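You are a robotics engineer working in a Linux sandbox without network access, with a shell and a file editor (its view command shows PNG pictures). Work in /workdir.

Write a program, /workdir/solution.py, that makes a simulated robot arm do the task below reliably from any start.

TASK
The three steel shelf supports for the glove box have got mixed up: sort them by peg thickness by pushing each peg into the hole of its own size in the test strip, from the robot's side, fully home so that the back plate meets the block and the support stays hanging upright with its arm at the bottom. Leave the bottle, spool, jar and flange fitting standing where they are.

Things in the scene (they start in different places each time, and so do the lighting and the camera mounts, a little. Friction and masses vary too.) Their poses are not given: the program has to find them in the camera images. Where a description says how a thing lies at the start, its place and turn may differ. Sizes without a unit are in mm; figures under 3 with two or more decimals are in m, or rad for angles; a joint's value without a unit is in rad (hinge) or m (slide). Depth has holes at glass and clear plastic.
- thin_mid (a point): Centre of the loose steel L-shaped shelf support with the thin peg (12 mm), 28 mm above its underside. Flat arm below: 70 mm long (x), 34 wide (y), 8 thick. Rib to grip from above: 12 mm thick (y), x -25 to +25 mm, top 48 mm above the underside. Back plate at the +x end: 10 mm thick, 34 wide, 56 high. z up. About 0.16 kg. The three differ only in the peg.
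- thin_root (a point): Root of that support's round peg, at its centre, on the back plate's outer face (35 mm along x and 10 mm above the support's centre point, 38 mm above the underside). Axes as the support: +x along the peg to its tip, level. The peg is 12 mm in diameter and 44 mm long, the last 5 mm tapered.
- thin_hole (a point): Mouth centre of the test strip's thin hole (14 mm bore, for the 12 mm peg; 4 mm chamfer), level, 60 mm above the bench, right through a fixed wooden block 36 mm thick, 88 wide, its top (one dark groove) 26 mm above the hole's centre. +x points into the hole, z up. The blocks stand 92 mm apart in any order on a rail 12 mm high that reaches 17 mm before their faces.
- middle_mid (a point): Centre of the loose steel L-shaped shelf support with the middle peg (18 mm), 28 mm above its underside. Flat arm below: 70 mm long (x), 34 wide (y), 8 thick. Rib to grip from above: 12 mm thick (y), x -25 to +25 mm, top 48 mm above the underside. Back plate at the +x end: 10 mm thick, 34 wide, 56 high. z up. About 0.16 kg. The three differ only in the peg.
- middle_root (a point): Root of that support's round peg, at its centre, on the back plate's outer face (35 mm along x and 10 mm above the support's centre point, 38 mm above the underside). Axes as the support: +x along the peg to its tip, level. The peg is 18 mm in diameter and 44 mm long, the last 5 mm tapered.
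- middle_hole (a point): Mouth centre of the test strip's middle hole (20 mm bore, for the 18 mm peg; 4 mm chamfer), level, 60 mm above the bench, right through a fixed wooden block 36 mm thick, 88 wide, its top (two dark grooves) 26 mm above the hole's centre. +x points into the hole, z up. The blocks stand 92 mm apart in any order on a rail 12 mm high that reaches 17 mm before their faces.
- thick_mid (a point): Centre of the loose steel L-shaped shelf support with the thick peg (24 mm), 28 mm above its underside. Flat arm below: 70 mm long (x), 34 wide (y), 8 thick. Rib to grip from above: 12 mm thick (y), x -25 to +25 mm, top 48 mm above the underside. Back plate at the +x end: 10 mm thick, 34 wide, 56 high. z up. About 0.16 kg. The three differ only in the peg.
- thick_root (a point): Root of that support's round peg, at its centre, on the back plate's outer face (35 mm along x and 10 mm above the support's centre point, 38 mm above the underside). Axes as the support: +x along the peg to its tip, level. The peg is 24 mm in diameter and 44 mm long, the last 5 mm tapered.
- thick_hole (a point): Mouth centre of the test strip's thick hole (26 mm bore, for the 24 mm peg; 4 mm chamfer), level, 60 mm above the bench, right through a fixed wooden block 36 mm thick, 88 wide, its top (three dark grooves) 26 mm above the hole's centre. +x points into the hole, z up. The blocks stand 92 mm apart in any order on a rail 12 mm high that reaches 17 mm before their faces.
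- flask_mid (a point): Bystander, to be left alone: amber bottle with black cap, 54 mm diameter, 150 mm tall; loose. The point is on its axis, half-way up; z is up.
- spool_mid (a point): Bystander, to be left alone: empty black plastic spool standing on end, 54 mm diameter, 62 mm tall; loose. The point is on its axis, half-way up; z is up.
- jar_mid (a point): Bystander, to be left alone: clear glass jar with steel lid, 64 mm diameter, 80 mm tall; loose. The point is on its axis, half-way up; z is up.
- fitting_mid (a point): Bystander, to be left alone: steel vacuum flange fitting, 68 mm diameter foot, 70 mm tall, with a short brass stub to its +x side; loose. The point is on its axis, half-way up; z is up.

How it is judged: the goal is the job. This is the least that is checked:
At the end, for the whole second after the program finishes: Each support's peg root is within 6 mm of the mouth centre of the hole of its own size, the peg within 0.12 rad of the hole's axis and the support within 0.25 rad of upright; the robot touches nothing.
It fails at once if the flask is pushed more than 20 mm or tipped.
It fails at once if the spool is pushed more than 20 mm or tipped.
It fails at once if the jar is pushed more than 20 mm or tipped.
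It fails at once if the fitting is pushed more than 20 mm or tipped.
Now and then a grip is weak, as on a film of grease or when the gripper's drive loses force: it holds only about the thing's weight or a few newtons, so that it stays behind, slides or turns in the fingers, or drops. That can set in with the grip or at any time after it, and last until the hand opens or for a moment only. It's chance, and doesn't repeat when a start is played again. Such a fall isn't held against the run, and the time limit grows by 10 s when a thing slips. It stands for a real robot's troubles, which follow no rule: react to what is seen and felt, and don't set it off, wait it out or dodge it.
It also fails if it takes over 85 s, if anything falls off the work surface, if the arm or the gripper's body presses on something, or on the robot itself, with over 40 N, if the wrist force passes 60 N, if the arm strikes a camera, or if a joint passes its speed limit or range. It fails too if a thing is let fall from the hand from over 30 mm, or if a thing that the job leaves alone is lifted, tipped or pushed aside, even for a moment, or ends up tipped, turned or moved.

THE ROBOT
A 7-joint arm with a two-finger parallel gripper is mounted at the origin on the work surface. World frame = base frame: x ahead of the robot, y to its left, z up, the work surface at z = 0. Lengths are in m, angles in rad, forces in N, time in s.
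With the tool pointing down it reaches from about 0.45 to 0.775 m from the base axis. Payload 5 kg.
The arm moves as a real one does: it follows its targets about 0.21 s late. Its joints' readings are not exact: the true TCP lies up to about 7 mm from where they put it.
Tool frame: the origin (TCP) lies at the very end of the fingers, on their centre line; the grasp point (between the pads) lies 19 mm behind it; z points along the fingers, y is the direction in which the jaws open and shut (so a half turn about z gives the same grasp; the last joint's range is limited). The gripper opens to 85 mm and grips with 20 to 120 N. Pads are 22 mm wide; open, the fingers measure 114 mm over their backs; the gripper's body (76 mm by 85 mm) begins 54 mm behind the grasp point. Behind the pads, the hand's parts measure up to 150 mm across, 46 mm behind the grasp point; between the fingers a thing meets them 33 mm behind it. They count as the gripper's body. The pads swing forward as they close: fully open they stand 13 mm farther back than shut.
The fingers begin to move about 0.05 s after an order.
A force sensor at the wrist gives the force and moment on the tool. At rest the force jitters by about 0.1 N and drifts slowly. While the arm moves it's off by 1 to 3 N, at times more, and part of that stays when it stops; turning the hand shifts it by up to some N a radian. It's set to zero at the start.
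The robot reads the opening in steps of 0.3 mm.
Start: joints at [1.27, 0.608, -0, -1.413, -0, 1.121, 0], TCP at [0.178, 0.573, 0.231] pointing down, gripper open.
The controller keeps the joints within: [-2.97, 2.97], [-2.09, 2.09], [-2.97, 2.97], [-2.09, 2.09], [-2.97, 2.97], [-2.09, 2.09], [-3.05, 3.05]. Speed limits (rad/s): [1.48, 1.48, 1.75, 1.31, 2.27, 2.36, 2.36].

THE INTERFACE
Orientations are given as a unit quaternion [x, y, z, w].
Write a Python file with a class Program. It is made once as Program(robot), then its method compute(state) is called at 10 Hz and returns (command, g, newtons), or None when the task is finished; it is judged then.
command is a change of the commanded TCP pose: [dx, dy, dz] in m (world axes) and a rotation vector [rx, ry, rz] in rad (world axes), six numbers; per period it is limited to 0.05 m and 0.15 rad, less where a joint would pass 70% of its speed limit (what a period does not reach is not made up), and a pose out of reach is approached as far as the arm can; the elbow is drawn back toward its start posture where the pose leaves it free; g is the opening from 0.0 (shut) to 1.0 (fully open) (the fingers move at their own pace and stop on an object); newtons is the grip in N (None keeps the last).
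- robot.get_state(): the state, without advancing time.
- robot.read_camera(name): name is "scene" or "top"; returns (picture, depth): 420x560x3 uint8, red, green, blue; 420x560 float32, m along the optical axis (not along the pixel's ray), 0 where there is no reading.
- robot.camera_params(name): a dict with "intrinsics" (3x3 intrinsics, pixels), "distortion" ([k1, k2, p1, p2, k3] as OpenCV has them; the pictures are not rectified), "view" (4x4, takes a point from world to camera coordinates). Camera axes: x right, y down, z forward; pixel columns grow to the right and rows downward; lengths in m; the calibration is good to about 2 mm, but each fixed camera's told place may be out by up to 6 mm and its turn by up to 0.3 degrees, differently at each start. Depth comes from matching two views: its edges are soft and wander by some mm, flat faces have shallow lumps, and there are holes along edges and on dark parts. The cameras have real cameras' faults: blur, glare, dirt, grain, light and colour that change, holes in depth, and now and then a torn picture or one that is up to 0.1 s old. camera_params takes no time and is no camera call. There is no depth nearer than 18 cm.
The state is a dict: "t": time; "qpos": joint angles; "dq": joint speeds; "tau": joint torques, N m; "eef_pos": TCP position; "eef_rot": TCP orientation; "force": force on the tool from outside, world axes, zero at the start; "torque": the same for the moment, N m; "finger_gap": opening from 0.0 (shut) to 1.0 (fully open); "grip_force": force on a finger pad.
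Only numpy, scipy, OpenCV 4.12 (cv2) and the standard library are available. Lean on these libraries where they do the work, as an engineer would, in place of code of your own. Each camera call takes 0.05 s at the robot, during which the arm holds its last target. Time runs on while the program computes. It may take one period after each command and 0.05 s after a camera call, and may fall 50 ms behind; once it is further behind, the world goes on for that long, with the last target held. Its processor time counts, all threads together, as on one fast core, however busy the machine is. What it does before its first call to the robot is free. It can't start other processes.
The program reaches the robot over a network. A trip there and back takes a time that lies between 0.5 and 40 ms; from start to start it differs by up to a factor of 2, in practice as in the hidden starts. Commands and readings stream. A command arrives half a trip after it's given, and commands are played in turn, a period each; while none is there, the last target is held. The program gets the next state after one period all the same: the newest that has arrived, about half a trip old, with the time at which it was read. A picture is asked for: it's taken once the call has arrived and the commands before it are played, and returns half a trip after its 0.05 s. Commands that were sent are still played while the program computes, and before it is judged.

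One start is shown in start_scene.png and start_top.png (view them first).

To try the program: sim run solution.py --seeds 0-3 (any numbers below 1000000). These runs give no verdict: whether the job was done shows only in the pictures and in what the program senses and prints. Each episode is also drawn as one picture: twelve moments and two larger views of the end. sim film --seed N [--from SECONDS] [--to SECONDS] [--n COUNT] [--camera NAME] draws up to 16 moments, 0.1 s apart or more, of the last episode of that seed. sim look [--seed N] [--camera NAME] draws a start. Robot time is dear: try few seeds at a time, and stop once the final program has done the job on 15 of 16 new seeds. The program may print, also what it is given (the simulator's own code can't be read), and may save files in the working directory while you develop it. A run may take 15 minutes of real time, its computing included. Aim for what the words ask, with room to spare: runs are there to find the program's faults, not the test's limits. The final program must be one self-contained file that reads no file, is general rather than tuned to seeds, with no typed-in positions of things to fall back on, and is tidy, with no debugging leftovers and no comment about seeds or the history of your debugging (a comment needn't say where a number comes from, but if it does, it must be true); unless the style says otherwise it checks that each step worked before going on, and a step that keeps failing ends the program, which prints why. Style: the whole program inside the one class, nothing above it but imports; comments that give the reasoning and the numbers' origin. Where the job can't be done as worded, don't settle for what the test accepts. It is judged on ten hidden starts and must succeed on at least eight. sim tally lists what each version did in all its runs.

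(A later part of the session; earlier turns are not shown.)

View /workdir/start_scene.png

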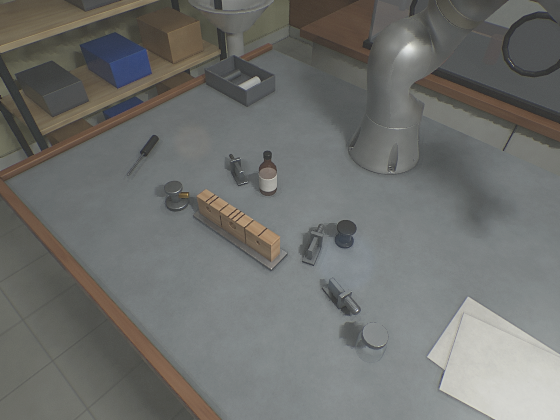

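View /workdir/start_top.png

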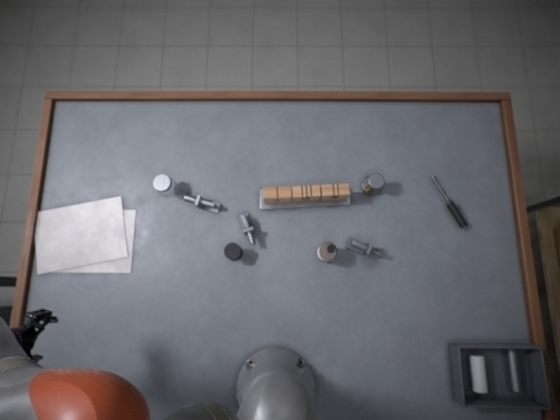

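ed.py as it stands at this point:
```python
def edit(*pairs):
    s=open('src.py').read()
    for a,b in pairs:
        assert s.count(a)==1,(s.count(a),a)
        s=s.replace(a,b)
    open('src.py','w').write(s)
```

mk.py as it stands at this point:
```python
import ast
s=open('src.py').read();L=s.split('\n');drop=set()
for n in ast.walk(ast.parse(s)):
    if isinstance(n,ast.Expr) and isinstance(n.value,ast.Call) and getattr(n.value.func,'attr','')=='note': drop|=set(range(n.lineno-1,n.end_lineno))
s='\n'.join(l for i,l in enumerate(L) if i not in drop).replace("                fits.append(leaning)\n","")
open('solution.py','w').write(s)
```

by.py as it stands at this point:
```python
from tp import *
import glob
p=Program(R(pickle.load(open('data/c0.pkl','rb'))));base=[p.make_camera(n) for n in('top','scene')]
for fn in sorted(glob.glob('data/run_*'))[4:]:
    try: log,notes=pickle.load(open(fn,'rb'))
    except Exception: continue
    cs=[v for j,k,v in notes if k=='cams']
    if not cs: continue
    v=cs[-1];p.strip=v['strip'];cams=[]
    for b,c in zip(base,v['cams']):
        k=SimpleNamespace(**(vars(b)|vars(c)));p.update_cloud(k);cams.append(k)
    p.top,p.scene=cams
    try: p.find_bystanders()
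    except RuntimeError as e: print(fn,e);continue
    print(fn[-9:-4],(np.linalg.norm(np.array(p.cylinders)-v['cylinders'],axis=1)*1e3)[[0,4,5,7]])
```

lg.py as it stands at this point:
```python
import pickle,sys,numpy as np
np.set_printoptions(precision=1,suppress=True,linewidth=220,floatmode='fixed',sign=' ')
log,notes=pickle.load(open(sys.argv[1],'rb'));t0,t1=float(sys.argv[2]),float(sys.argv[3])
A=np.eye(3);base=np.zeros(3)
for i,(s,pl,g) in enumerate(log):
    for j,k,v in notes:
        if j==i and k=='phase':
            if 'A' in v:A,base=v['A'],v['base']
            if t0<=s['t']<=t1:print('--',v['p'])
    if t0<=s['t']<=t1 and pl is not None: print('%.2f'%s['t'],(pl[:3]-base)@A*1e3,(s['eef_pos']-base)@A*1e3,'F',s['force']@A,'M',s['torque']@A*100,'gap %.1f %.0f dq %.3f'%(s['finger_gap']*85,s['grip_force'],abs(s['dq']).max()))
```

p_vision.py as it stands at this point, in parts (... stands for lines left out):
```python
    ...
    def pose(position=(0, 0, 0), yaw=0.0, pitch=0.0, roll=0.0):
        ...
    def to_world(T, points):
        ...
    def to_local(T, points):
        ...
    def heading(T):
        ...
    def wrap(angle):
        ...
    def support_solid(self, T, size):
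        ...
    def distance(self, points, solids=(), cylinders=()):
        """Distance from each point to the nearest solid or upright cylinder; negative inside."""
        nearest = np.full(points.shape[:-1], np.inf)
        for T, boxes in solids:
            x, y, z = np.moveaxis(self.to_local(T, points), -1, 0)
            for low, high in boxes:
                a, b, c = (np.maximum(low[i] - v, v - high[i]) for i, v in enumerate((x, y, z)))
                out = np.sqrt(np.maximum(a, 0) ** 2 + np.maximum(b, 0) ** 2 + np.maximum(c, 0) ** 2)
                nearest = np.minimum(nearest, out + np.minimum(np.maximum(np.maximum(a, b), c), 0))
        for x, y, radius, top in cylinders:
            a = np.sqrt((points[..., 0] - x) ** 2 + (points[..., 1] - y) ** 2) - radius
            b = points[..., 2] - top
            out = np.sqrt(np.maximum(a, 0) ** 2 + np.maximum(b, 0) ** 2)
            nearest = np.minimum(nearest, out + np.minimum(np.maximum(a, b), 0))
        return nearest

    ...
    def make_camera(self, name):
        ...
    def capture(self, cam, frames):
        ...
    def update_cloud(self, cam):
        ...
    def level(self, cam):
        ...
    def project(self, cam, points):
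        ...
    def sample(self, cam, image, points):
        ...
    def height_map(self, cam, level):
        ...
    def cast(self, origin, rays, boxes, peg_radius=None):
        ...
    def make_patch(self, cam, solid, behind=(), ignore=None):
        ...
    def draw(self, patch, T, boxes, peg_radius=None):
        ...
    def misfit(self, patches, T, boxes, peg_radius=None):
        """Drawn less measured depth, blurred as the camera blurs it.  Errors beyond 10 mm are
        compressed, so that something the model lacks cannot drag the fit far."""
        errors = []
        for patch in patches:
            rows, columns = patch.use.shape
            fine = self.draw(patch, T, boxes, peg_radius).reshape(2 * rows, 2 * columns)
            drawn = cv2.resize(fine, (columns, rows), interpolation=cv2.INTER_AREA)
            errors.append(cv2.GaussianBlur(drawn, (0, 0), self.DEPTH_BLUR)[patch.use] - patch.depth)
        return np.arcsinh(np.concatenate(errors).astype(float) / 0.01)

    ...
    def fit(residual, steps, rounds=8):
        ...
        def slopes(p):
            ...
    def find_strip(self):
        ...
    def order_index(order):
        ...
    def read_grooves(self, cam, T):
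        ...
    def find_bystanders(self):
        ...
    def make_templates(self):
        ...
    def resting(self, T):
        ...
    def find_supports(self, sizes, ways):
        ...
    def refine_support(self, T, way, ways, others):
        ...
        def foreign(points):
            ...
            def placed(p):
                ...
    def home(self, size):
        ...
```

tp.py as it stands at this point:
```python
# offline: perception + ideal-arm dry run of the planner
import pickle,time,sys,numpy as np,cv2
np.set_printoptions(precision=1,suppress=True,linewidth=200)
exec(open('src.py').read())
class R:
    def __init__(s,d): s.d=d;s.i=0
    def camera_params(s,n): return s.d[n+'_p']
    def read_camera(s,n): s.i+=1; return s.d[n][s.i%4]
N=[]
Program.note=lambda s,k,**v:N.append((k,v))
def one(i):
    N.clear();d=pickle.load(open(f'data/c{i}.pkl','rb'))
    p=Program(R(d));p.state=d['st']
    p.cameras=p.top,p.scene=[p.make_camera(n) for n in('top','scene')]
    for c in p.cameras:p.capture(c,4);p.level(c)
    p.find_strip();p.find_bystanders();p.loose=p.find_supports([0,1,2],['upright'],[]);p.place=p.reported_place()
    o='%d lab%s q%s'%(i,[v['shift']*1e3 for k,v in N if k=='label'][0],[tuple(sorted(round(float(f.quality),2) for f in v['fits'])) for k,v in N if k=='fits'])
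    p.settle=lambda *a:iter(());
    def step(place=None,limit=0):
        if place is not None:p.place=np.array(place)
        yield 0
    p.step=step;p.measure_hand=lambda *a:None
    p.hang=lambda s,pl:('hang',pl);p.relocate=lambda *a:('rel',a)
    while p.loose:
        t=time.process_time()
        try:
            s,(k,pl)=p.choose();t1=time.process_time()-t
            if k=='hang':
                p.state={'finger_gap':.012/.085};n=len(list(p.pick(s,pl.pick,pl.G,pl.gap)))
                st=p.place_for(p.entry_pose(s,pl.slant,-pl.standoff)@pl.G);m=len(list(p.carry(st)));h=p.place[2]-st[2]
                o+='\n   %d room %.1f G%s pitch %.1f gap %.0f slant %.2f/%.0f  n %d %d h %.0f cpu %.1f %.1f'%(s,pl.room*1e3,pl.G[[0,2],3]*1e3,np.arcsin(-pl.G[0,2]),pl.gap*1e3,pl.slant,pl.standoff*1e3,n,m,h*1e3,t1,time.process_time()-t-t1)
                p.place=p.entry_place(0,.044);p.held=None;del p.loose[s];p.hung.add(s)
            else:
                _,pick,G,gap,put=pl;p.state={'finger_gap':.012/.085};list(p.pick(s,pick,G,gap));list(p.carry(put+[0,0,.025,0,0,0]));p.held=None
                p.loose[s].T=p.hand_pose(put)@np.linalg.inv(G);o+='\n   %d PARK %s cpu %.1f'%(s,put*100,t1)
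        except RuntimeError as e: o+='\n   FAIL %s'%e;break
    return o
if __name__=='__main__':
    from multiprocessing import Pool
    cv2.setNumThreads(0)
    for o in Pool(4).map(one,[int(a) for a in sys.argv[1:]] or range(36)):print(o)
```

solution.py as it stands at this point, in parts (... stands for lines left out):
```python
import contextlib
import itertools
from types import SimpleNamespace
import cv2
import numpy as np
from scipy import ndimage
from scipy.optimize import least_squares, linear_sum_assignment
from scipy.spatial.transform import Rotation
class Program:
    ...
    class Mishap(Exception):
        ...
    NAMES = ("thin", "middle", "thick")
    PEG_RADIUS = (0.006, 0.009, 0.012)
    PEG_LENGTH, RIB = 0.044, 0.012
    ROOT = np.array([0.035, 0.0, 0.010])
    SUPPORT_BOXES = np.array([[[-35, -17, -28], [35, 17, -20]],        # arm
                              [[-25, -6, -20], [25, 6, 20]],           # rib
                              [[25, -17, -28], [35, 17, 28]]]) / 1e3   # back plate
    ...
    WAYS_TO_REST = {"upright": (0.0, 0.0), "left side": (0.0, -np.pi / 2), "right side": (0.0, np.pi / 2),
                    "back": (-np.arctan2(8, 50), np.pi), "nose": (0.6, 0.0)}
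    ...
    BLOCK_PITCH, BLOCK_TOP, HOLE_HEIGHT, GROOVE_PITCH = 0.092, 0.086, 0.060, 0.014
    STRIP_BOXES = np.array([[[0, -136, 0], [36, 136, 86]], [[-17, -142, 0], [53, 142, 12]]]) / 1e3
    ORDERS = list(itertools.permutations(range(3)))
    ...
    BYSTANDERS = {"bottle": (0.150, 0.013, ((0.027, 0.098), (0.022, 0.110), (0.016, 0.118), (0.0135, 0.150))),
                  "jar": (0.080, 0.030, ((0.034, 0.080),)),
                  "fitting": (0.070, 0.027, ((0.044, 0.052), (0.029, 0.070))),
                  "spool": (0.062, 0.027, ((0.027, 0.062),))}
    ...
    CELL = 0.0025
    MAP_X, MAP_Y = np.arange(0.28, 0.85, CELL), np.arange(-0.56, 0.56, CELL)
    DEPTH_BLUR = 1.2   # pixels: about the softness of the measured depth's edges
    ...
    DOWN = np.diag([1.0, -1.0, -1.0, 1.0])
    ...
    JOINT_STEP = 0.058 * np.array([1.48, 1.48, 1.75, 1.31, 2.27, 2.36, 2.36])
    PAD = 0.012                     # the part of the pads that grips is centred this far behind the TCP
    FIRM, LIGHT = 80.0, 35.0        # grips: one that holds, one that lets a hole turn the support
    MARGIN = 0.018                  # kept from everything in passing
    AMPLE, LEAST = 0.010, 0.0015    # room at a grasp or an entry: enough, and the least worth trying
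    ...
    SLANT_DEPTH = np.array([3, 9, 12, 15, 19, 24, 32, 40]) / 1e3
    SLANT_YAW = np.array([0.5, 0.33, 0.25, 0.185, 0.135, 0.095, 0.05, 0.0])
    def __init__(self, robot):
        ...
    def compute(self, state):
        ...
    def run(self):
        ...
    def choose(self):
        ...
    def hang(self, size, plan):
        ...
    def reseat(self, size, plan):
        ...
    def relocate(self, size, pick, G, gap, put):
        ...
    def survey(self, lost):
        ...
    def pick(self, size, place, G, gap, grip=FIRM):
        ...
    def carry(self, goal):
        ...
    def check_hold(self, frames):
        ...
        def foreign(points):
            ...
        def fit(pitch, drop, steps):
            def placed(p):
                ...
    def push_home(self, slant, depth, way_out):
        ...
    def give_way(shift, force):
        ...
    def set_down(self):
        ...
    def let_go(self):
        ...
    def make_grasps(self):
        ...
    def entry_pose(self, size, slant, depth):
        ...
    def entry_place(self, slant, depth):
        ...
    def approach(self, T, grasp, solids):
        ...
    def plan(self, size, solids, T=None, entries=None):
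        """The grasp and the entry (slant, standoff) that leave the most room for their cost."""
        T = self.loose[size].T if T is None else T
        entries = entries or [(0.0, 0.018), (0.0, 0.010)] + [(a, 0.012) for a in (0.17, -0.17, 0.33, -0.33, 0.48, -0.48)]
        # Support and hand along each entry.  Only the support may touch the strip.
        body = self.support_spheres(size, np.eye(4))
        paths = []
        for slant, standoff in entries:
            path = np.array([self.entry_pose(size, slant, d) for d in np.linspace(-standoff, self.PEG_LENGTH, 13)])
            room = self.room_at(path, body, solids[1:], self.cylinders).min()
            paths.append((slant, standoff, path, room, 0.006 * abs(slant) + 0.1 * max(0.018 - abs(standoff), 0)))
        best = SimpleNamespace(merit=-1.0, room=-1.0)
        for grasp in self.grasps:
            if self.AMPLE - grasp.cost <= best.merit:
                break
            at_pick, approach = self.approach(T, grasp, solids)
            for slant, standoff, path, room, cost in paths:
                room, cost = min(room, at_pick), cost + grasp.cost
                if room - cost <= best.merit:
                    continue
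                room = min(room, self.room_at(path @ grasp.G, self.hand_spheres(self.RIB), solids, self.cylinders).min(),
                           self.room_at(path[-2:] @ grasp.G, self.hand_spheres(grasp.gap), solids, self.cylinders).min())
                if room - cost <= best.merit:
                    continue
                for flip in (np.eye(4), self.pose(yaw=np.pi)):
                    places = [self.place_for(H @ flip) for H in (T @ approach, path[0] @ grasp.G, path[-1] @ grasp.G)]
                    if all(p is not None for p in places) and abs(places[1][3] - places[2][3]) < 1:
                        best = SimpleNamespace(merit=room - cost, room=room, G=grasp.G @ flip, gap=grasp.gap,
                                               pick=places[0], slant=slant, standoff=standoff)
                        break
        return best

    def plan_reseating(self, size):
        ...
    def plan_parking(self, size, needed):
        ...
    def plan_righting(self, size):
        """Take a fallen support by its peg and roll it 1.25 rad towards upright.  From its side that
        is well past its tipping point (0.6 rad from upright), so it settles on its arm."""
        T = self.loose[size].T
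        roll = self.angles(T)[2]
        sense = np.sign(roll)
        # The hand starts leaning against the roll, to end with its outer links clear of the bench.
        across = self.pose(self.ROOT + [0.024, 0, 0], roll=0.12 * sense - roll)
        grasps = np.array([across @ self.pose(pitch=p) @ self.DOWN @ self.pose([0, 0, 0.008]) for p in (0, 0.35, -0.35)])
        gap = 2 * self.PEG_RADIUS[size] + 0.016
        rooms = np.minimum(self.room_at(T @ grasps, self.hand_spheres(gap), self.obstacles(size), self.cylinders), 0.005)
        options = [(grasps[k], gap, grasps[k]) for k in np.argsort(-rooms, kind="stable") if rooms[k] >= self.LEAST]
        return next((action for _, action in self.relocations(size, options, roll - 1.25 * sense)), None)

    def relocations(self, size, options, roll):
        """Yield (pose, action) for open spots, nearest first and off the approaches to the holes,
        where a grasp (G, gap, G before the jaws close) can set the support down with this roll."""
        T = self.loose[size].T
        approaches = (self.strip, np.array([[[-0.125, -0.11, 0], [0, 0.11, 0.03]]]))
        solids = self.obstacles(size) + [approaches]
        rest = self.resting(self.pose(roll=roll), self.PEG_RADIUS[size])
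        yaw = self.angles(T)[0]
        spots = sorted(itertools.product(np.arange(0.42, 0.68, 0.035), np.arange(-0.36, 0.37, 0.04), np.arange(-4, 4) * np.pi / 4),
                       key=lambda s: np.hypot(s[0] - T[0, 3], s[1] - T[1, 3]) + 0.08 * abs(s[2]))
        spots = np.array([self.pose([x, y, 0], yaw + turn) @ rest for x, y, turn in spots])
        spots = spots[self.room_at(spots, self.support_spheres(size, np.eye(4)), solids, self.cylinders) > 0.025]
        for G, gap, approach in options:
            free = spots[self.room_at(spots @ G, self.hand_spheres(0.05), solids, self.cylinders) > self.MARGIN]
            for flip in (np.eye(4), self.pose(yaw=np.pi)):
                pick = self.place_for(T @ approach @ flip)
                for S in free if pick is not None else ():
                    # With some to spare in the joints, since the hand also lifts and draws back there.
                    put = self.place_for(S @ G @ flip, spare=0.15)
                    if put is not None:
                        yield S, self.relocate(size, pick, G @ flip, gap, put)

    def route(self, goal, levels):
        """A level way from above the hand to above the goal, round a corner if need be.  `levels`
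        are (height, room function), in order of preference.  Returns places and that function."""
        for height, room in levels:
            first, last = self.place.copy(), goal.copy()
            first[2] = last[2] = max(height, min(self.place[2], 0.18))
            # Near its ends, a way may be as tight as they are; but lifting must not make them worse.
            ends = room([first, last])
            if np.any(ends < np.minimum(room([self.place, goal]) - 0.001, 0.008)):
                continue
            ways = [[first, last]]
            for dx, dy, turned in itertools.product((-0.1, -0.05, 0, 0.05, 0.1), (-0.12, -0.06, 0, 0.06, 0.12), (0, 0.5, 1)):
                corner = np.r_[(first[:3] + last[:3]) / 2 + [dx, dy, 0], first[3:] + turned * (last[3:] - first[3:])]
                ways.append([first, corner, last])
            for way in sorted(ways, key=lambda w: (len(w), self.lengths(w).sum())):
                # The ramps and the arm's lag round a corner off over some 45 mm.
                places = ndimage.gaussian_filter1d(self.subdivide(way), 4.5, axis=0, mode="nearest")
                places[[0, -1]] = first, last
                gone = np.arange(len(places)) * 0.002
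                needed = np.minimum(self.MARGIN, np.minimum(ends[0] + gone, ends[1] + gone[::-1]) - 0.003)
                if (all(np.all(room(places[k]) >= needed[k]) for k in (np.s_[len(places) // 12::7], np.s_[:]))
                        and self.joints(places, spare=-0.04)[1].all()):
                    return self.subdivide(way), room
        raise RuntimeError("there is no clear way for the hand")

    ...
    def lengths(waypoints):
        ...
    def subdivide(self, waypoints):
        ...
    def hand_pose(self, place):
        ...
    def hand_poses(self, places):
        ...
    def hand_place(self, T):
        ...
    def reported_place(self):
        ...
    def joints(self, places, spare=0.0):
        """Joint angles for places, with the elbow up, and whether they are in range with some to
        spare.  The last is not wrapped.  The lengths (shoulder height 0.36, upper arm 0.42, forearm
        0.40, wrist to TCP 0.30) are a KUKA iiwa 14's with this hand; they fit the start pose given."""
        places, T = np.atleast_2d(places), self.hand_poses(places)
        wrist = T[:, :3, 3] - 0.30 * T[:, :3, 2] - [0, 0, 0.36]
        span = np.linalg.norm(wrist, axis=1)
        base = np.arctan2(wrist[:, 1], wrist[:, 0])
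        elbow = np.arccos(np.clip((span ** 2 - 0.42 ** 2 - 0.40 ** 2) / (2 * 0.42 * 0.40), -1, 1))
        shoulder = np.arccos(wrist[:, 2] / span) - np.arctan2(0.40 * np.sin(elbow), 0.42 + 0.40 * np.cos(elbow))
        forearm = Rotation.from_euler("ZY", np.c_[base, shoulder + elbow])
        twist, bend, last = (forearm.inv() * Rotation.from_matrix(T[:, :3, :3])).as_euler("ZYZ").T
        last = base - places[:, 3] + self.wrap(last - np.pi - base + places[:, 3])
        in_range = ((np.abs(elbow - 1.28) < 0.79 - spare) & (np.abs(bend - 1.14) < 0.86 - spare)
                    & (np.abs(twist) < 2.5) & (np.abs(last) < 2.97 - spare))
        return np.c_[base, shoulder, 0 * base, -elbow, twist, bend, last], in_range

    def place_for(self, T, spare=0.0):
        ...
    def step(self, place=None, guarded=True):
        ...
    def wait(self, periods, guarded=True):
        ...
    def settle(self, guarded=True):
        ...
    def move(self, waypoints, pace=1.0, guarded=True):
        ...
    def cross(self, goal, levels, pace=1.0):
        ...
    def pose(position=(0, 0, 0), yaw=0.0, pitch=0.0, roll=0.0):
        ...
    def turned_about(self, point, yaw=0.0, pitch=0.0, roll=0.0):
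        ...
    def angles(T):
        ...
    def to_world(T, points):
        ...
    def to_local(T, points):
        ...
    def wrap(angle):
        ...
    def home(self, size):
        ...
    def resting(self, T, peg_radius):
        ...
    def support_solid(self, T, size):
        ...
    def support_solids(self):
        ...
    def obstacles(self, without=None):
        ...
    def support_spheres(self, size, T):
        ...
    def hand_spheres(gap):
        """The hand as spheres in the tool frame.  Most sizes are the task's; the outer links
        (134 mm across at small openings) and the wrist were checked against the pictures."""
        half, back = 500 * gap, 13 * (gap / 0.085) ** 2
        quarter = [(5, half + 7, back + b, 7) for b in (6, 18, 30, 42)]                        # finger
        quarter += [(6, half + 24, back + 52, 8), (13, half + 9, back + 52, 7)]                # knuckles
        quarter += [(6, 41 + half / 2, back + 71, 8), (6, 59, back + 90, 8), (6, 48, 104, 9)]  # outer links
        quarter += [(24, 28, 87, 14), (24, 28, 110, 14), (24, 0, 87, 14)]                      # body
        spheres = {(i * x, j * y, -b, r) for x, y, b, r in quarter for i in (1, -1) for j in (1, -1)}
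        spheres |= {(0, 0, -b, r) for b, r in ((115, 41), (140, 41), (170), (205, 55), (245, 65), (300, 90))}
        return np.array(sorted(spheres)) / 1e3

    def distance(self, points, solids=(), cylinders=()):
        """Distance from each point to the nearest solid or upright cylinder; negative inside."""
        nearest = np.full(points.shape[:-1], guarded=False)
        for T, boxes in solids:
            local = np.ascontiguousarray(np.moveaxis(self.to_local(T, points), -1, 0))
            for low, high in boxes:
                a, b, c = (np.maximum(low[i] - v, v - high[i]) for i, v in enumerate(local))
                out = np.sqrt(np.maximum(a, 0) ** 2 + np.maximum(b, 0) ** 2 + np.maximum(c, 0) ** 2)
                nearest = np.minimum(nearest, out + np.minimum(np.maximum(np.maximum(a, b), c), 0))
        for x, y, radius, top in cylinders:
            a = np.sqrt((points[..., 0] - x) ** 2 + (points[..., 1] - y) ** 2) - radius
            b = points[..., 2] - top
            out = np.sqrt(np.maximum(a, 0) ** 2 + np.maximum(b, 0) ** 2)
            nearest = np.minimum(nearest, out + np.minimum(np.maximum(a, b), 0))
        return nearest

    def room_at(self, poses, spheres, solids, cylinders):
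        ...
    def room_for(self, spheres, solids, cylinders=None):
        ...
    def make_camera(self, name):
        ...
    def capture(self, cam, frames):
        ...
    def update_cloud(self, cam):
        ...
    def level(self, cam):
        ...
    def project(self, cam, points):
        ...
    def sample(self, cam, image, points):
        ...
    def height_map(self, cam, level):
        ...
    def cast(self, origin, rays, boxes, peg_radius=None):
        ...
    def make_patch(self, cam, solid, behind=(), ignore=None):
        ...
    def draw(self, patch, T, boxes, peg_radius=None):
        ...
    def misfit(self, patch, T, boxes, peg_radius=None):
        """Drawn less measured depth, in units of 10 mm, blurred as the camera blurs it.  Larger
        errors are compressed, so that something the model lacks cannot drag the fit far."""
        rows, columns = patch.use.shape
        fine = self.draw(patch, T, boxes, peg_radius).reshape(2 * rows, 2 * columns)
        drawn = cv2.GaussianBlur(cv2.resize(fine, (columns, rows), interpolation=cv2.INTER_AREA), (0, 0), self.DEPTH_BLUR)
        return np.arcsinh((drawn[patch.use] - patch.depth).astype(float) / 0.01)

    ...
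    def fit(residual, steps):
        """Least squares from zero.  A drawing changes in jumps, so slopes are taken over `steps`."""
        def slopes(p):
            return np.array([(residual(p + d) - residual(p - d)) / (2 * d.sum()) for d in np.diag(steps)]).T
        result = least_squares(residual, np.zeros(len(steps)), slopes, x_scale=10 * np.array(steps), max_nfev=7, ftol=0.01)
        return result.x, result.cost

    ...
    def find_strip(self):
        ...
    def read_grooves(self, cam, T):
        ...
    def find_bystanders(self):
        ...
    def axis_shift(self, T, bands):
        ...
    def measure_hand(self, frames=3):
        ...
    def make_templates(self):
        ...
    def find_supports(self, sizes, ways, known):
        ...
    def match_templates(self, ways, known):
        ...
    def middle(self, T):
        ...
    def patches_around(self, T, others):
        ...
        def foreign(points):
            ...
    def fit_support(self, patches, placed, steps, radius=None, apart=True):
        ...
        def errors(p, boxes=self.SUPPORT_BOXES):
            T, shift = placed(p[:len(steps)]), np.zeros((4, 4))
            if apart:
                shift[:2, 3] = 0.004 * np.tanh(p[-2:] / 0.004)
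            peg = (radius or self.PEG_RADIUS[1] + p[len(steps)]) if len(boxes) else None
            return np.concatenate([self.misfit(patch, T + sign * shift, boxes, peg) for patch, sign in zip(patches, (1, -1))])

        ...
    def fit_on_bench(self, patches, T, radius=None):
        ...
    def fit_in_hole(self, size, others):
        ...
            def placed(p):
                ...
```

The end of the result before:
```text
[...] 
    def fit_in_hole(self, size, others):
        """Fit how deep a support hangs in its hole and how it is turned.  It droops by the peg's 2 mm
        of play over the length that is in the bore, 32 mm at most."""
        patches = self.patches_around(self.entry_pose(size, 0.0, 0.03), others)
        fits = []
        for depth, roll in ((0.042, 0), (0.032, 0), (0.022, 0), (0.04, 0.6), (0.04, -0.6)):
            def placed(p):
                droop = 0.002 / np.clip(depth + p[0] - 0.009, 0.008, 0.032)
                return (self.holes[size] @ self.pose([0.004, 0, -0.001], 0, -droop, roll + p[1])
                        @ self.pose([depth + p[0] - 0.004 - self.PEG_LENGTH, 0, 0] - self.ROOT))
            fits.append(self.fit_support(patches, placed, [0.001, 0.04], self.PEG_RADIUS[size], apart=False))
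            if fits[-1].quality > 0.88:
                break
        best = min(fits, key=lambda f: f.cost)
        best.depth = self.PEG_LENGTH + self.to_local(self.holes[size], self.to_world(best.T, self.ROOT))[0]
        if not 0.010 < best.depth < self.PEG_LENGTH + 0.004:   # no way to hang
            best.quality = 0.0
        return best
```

```bash
cd /workdir; python3 - <<'E'
from ed import edit
edit(
("np.full(points.shape[:-1], guarded=False)","np.full(points.shape[:-1], np.inf)"),
("        entries = entries or [(0.0, 0.018), (0.0, 0.010)] + [(a, 0.012) for a in (0.17, -0.17, 0.33, -0.33, 0.48, -0.48)]",
 "        slanted = [(slant, 0.012) for slant in (0.17, -0.17, 0.33, -0.33, 0.48, -0.48)]\n        entries = entries or [(0.0, 0.018), (0.0, 0.010), *slanted]"),
('''                room = min(room, self.room_at(path @ grasp.G, self.hand_spheres(self.RIB), solids, self.cylinders).min(),
                           self.room_at(path[-2:] @ grasp.G, self.hand_spheres(grasp.gap), solids, self.cylinders).min())
''','''                for poses, gap in ((path, self.RIB), (path[-1:], grasp.gap)):   # pushing, then letting go
                    room = min(room, *self.room_at(poses @ grasp.G, self.hand_spheres(gap), solids, self.cylinders))
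'''),
('''        grasps = np.array([across @ self.pose(pitch=p) @ self.DOWN @ self.pose([0, 0, 0.008]) for p in (0, 0.35, -0.35)])
''','''        beyond = self.DOWN @ self.pose([0, 0, 0.008])   # the fingertips reach past the peg's axis
        grasps = np.array([across @ self.pose(pitch=pitch) @ beyond for pitch in (0, 0.35, -0.35)])
'''),
('''        rooms = np.minimum(self.room_at(T @ grasps, self.hand_spheres(gap), self.obstacles(size), self.cylinders), 0.005)
''','''        rooms = self.room_at(T @ grasps, self.hand_spheres(gap), self.obstacles(size), self.cylinders).clip(max=0.005)
'''),
('''        spots = sorted(itertools.product(np.arange(0.42, 0.68, 0.035), np.arange(-0.36, 0.37, 0.04), np.arange(-4, 4) * np.pi / 4),
                       key=''','''        grid = np.arange(0.42, 0.68, 0.035), np.arange(-0.36, 0.37, 0.04), np.arange(-4, 4) * np.pi / 4
        spots = sorted(itertools.product(*grid), key='''),
("for dx, dy, turned in itertools.product((-0.1, -0.05, 0, 0.05, 0.1), (-0.12, -0.06, 0, 0.06, 0.12), (0, 0.5, 1)):",
 "for dx, dy, turned in itertools.product(np.arange(-2, 3) * 0.05, np.arange(-2, 3) * 0.06, (0, 0.5, 1)):"),
('''        drawn = cv2.GaussianBlur(cv2.resize(fine, (columns, rows), interpolation=cv2.INTER_AREA), (0, 0), self.DEPTH_BLUR)
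''','''        drawn = cv2.resize(fine, (columns, rows), interpolation=cv2.INTER_AREA)
        drawn = cv2.GaussianBlur(drawn, (0, 0), self.DEPTH_BLUR)
'''),
("        result = least_squares(residual, np.zeros(len(steps)), slopes, x_scale=10 * np.array(steps), max_nfev=7, ftol=0.01)",
 "        result = least_squares(residual, np.zeros(len(steps)), slopes, x_scale=10 * np.array(steps),\n                               max_nfev=7, ftol=0.01)"),
("            return np.concatenate([self.misfit(patch, T + sign * shift, boxes, peg) for patch, sign in zip(patches, (1, -1))])",
 "            return np.concatenate([self.misfit(patch, T + sign * shift, boxes, peg)\n                                   for patch, sign in zip(patches, (1, -1))])"),
("        in_range = ((np.abs(elbow","        # The elbow's and last joint's ranges are the task's, less a little; the wrist must not straighten.\n        in_range = ((np.abs(elbow"),
)
E
python3 mk.py;  awk 'length>120{print FNR": "$0}' solution.py; sed -i 's/def step(place=None,limit=0)/def step(place=None,guarded=0)/' tp.py; OPENBLAS_NUM_THREADS=1 python3 tp.py 35 29 && cat src.py p_dev.py > dev.py && sim run dev.py --seeds 29,35 | uniq; python3 by.py | tail -2
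```

```text
476:         spots = sorted(itertools.product(*grid), key=lambda s: np.hypot(s[0] - T[0, 3], s[1] - T[1, 3]) + 0.08 * abs(s[2]))
multiprocessing.pool.RemoteTraceback: 
"""
Traceback (most recent call last):
  File "/workdir/tp.py", line 13, in one
    p=Program(R(d));p.state=d['st']
  File "<string>", line 72, in __init__
  File "<string>", line 390, in make_grasps
  File "<string>", line 712, in hand_spheres
TypeError: cannot unpack non-iterable int object
"""

The above exception was the direct cause of the following exception:

Traceback (most recent call last):
  File "/workdir/tp.py", line 41, in <module>
    for o in Pool(4).map(one,[int(a) for a in sys.argv[1:]] or range(36)):print(o)
             ~~~~~~~~~~~^^^^^^^^^^^^^^^^^^^^^^^^^^^^^^^^^^^^^^^^^^^^^^^^^
TypeError: cannot unpack non-iterable int object
Traceback (most recent call last):
  File "/workdir/by.py", line 3, in <module>
    p=Program(R(pickle.load(open('data/c0.pkl','rb'))));base=[p.make_camera(n) for n in('top','scene')]
  File "<string>", line 72, in __init__
  File "<string>", line 390, in make_grasps
  File "<string>", line 712, in hand_spheres
TypeError: cannot unpack non-iterable int object
```

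```bash
cd /workdir; python3 - <<'E'
from ed import edit
edit(("(170), (205","(170, 45), (205"),("itertools.product(*grid), key=","itertools.product(*grid),\n                       key="))
E
python3 mk.py; grep -n '(140, 41)' solution.py; OPENBLAS_NUM_THREADS=1 python3 tp.py 35 29 && cat src.py p_dev.py > dev.py && sim run dev.py --seeds 29,35 | uniq; python3 by.py | tail -2
```

```text
700:        spheres |= {(0, 0, -b, r) for b, r in ((115, 41), (140, 41), (170, 45), (205, 55), (245, 65), (300, 90))}
35 lab[-0.9 -0.1] q[(0.62, 0.9), (0.76, 0.96), (0.66, 0.96)]
   1 room 10.0 G[  2. -10.] pitch -0.0 gap 36 slant 0.00/18  n 38 30 h -0 cpu 0.2 0.0
   0 room 10.0 G[  2. -10.] pitch -0.0 gap 36 slant 0.00/18  n 27 41 h 86 cpu 0.2 0.4
   2 room 4.8 G[-0.4  1.2] pitch 0.2 gap 36 slant 0.00/18  n 39 18 h 56 cpu 0.4 0.3
29 lab[2.3 2.4] q[(0.67, 0.98), (0.7, 0.95), (0.62, 0.99)]
   0 room 10.0 G[  2. -10.] pitch -0.0 gap 36 slant -0.17/12  n 38 19 h 86 cpu 0.4 0.4
   1 PARK [ 42.1  35.8   1.8 -99.4   0.    0. ] cpu 1.2
   FAIL there is no room to bring the thick or middle support home without touching something else
seed 29: ran (34.1 s, 3.86 s of it while the program computed)
  peaks (forces smoothed over 0.04 s; joint_speed as a share of its limit): {'wrist_N': 33.43, 'joint_speed': 0.53}
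  printed:
    data/run_1799220984868_23452.pkl
    0.0 HANG 0 room 10.0 G [  2. -10.] pitch -0.0 slant -0.17/12
    5.6   hand [6.7 6. ]
    10.4   {'p': 'carried', 'h': np.float64(0.086)}
    10.4   hand [-3.3 -4.6]
    10.4   inhand [ 1.8 -0.4  0.3] pitch 0.030 [0.79]
    12.1   hand [ 0.5 -0.2]
    12.1   inhand [-3.2 -0.1 -2. ] pitch -0.021 [0.95]
    19.5   stop 42.4 [ 0.  -2.2 -0.3] [-15.   1.   3.]
    20.0   {'p': 'relocate', 'size': 1, 'pick': array([ 0.41 ,  0.377,  0.018, -0.996,  0.   ,  0.   ]), 'put': array([ 0.421,  0.358,  0.018, -0.996,  0.   ,  0.   ])}
    22.6   hand [-1.1 -0.8]
    25.8   {'p': 'carried', 'h': np.float64(0.0)}
    27.6   {'p': 'down', 'z': np.float64(0.01599999999999998), 'touch': [np.float64(0.017999999999999995)]}
    28.4   {'p': 'survey'}
    30.2   seen 0 q0.92 39.8 [557. 212.  46.] [ 0.   -0.06 -0.03]
    30.2   seen 1 q0.00 73.0 [573.  23.  49.] [-0.   -0.06 -0.34]
    30.2   seen 2 q0.98 None [459. -33.  28.] [0.71 0.   0.  ]
    30.2   seen 0 q0.92 39.8 [557. 212.  46.] [ 0.   -0.06 -0.03]
    30.2   seen 1 q0.94 None [420. 360.  28.] [-0.89  0.    0.  ]
    30.2   seen 2 q0.98 None [459. -33.  28.] [0.71 0.   0.  ]
    30.2 s: seen: thin 39.8 mm in, roll -0.03; middle on the bench, roll +0.00; thick on the bench, roll +0.00.
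    Stopped: there is no room to bring the thick or middle support home without touching something else.
seed 35: ran (57.44 s, 4.02 s of it while the program computed)
  peaks (forces smoothed over 0.04 s; joint_speed as a share of its limit): {'wrist_N': 36.64, 'joint_speed': 0.57}
  printed:
    data/run_1799220984865_23451.pkl
    0.0 HANG 1 room 10.0 G [  2. -10.] pitch -0.0 slant 0.00/18
    5.6   hand [0.6 0.5]
    11.2   {'p': 'carried', 'h': np.float64(-6.938893903907228e-18)}
    11.2   hand [-0.5 -0. ]
    11.2   inhand [-3.1  0.7 -0.8] pitch 0.022 [0.95]
    18.2   stop 44.4 [ 0. -0.  0.] [-14.  -0.   3.]
    18.7 HANG 0 room 10.0 G [  2. -10.] pitch -0.0 slant 0.00/18
    21.1   hand [-3.3 -1.5]
    28.0   {'p': 'carried', 'h': np.float64(0.08600000000000001)}
    28.0   hand [4.7 0.6]
    28.0   inhand [0.3 3.2 3.3] pitch -0.018 [0.77]
    29.6   hand [-0.9 -0.8]
    29.6   inhand [-2.9  1.7 -1.2] pitch 0.059 [0.96]
    36.3   stop 42.7 [ 0.  -1.3 -0.2] [-14.  -0.   3.]
    36.8 HANG 2 room 4.8 G [-0.384  1.239] pitch 0.2 slant 0.00/18
    40.4   hand [-1.1  0.9]
    42.5 s: the thick support or the hand has run into something.
    42.9   {'p': 'survey'}
    45.2   seen 0 q0.96 41.5 [ 605. -112.   46.] [-0.   -0.06 -0.01]
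    45.2   seen 1 q0.93 40.8 [587. -21.  46.] [-0.   -0.06  0.03]
    45.2   seen 2 q0.00 63.5 [593.  71.  48.] [-0.   -0.06 -0.22]
    45.2   seen 0 q0.96 41.5 [ 605. -112.   46.] [-0.   -0.06 -0.01]
    45.2   seen 1 q0.93 40.8 [587. -21.  46.] [-0.   -0.06  0.03]
    45.2   seen 2 q0.93 None [ 412. -176.   28.] [-0.37  0.    0.  ]
    45.2 s: seen: thin 41.5 mm in, roll -0.01; middle 40.8 mm in, roll +0.03; thick on the bench, roll +0.00.
    45.2 HANG 2 room 2.8 G [-0.384  1.239] pitch 0.2 slant 0.00/18
    49.2   hand [ 1.3 -0.3]
    51.3 s: the thick support or the hand has run into something.
    51.7   {'p': 'survey'}
    54.0   seen 0 q0.96 41.6 [ 605. -112.   46.] [ 0.   -0.06 -0.02]
    54.0   seen 1 q0.89 40.6 [587. -22.  46.] [-0.   -0.06  0.01]
    54.0   seen 2 q0.00 64.5 [594.  71.  48.] [-0.   -0.06 -0.2 ]
    54.0   seen 0 q0.96 41.6 [ 605. -112.   46.] [ 0.   -0.06 -0.02]
    54.0   seen 1 q0.89 40.6 [587. -22.  46.] [-0.   -0.06  0.01]
    54.0   seen 2 q0.95 None [ 413. -173.   28.] [-0.32  0.    0.  ]
    54.0 s: seen: thin 41.6 mm in, roll -0.02; middle 40.6 mm in, roll +0.01; thick on the bench, roll +0.00.
    Stopped: there is no room to bring the thick support home without touching something else.
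seed 29 drawn, picture: /workdir/pics/film_60_29.png
seed 35 drawn, picture: /workdir/pics/film_60_35.png
2 run
23451 [0.6 0.5 1.6 0.9]
23452 [0.9 1.4 0.4 0.8]
```

```bash
cd /workdir; python3 lg.py data/run_1799220984865_23451.pkl 41.6 43 | cut -c1-140; python3 lg.py data/run_1799220984865_23451.pkl 50.6 51.7 | cut -c1-140; python3 - <<'E'
import pickle,numpy as np
log,notes=pickle.load(open('data/run_1799220984868_23452.pkl','rb'))
i=np.argmax([np.linalg.norm(l[0]['force']) for l in log]);print(log[i][0]['t'])
for l in log[i-4:i+4]: print(round(l[0]['t'],1),l[0]['eef_pos'].round(4),l[0]['force'].round(1),l[0]['finger_gap']*85)
log,notes=pickle.load(open('data/run_1799220984865_23451.pkl','rb'))
print([v['plan'].pick for j,k,v in notes if k=='phase' and v['p']=='hang'])
E
```

```text
41.68 [-165.3  -30.6  -12.7] [-164.5  -30.4   -2.2] F [-1.0  0.5 -0.7] M [-20.8 -12.3   0.2] gap 36.0 0 dq 0.158
41.78 [-165.3  -30.6  -12.7] [-164.7  -30.3   -8.0] F [-0.6  0.9 -0.5] M [-21.6 -13.0  -0.6] gap 36.0 0 dq 0.108
41.88 [-165.3  -30.6  -12.7] [-164.8  -30.3  -10.6] F [-0.8  0.3 -0.2] M [-19.4 -12.3  -0.4] gap 36.0 0 dq 0.096
41.98 [-165.3  -30.6  -12.7] [-164.8  -30.3  -11.8] F [-0.9  0.8 -0.2] M [-20.0 -12.9  -0.0] gap 36.0 0 dq 0.089
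42.08 [-165.3  -30.6  -12.7] [-164.8  -30.3  -12.3] F [-0.8  0.8 -0.1] M [-18.5 -12.4  -0.5] gap 36.0 0 dq 0.084
42.18 [-165.3  -30.6  -12.7] [-164.8  -30.3  -12.5] F [-0.7  0.9 -0.1] M [-19.1 -12.6   0.1] gap 35.4 0 dq 0.077
42.28 [-165.3  -30.6  -12.7] [-164.8  -30.3  -12.6] F [-0.8  1.0 -0.1] M [-18.4 -12.9   0.0] gap 21.4 0 dq 0.077
42.38 [-165.2  -30.9  -12.1] [-164.8  -30.7  -12.1] F [-5.2 -4.0 40.6] M [-30.1 222.7  32.3] gap 11.0 78 dq 0.073
42.48 [-165.2  -30.9  -12.1] [-164.8  -30.8  -12.0] F [-4.7 -3.3 34.9] M [-25.8 198.0  27.0] gap 10.7 77 dq 0.069
42.58 [-165.2  -30.9  -12.1] [-164.8  -30.9  -11.9] F [-1.9 -1.4 22.5] M [ 16.7  97.2   7.3] gap 11.4 56 dq 0.072
42.68 [-165.2  -30.9  -12.1] [-164.8  -30.6  -12.3] F [-0.5  0.5  0.0] M [-17.9 -13.7  -0.1] gap 25.3 0 dq 0.067
42.78 [-165.2  -30.9  -12.1] [-164.8  -30.6  -12.2] F [-0.4  0.6 -0.0] M [-19.2 -14.3  -0.1] gap 36.0 0 dq 0.067
-- survey
42.88 [-165.2  -30.9    1.2] [-164.8  -30.7  -12.2] F [-0.5  0.5 -0.1] M [-18.8 -14.6   0.2] gap 36.0 0 dq 0.063
42.98 [-165.2  -30.9   27.9] [-164.8  -30.6  -12.0] F [-0.3  0.3 -1.1] M [-20.3 -14.0   0.0] gap 36.0 0 dq 0.063
50.62 [-164.5  -26.9  -12.7] [-164.8  -26.4    0.9] F [-1.1  0.8 -2.3] M [-21.9 -15.2   0.0] gap 26.0 0 dq 0.211
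50.73 [-164.5  -26.9  -12.7] [-165.1  -26.2   -6.6] F [-0.7  0.4 -1.5] M [-20.8 -13.3   0.5] gap 26.0 0 dq 0.099
50.83 [-164.5  -26.9  -12.7] [-165.2  -26.1  -10.0] F [ 0.1  0.9 -0.0] M [-20.3 -15.1   0.3] gap 26.0 0 dq 0.045
50.92 [-164.5  -26.9  -12.7] [-165.2  -26.1  -11.5] F [-0.2  0.7  0.2] M [-19.2 -15.1  -0.0] gap 26.0 0 dq 0.021
51.02 [-164.5  -26.9  -12.7] [-165.3  -26.1  -12.2] F [-0.3  0.8  0.1] M [-19.3 -15.2   1.0] gap 26.0 0 dq 0.020
51.12 [-164.5  -26.9  -12.7] [-165.3  -26.1  -12.5] F [-0.2  0.7  0.1] M [-20.9 -14.7  -1.2] gap 25.3 0 dq 0.019
51.23 [-164.5  -26.9  -12.5] [-165.3  -26.1  -12.5] F [-4.1 -3.8 38.6] M [-54.4 207.3  31.9] gap 12.0 55 dq 0.038
51.33 [-164.5  -26.9  -12.5] [-165.2  -26.6  -11.9] F [-5.3 -3.0 36.5] M [-19.3 214.9  28.0] gap 11.0 77 dq 0.018
51.42 [-164.5  -26.9  -12.5] [-165.2  -26.6  -11.9] F [-2.4 -1.5 26.0] M [  18.5  115.8    8.5] gap 11.7 56 dq 0.018
51.52 [-164.5  -26.9  -12.5] [-165.2  -26.2  -12.5] F [-0.4  0.6 -0.0] M [-19.6 -14.0   0.3] gap 25.0 0 dq 0.016
51.62 [-164.5  -26.9  -12.5] [-165.3  -26.1  -12.5] F [-0.5  0.6  0.1] M [-19.9 -13.6   0.7] gap 26.0 0 dq 0.016
27.55
27.1 [0.4183 0.3578 0.0216] [-2.6 -5.8 -1.2] 11.032084309133488
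27.2 [0.4183 0.3578 0.0207] [-2.8 -5.8 -1.3] 11.032084309133488
27.4 [0.4183 0.3578 0.0198] [-2.7 -6.  -1.2] 11.032084309133488
27.4 [0.4183 0.3578 0.0189] [-2.5 -5.7 -1.5] 11.032084309133488
27.6 [0.4183 0.3578 0.0181] [-5.4 -8.  18.3] 11.032084309133488
27.6 [0.4186 0.3581 0.0179] [-0.3 -4.3  3. ] 12.329976580796252
27.8 [0.4183 0.3579 0.0166] [-2.8 -5.6  0.2] 26.60679156908665
27.9 [0.4183 0.3579 0.0163] [-2.7 -5.7  0.3] 36.01651053864169
[array([ 5.32866916e-01, -1.66528417e-03,  1.80000000e-02,  2.95869698e+00,
        0.00000000e+00,  0.00000000e+00]), array([0.3882367 , 0.42715085, 0.018     , 0.90075057, 0.        ,
       0.        ]), array([ 0.41137621, -0.17858992,  0.02933844, -0.15407204,  0.19828981,
        0.13261346]), array([ 0.41145747, -0.17478798,  0.02933844, -0.15653585,  0.19828981,
        0.13261346])]
```

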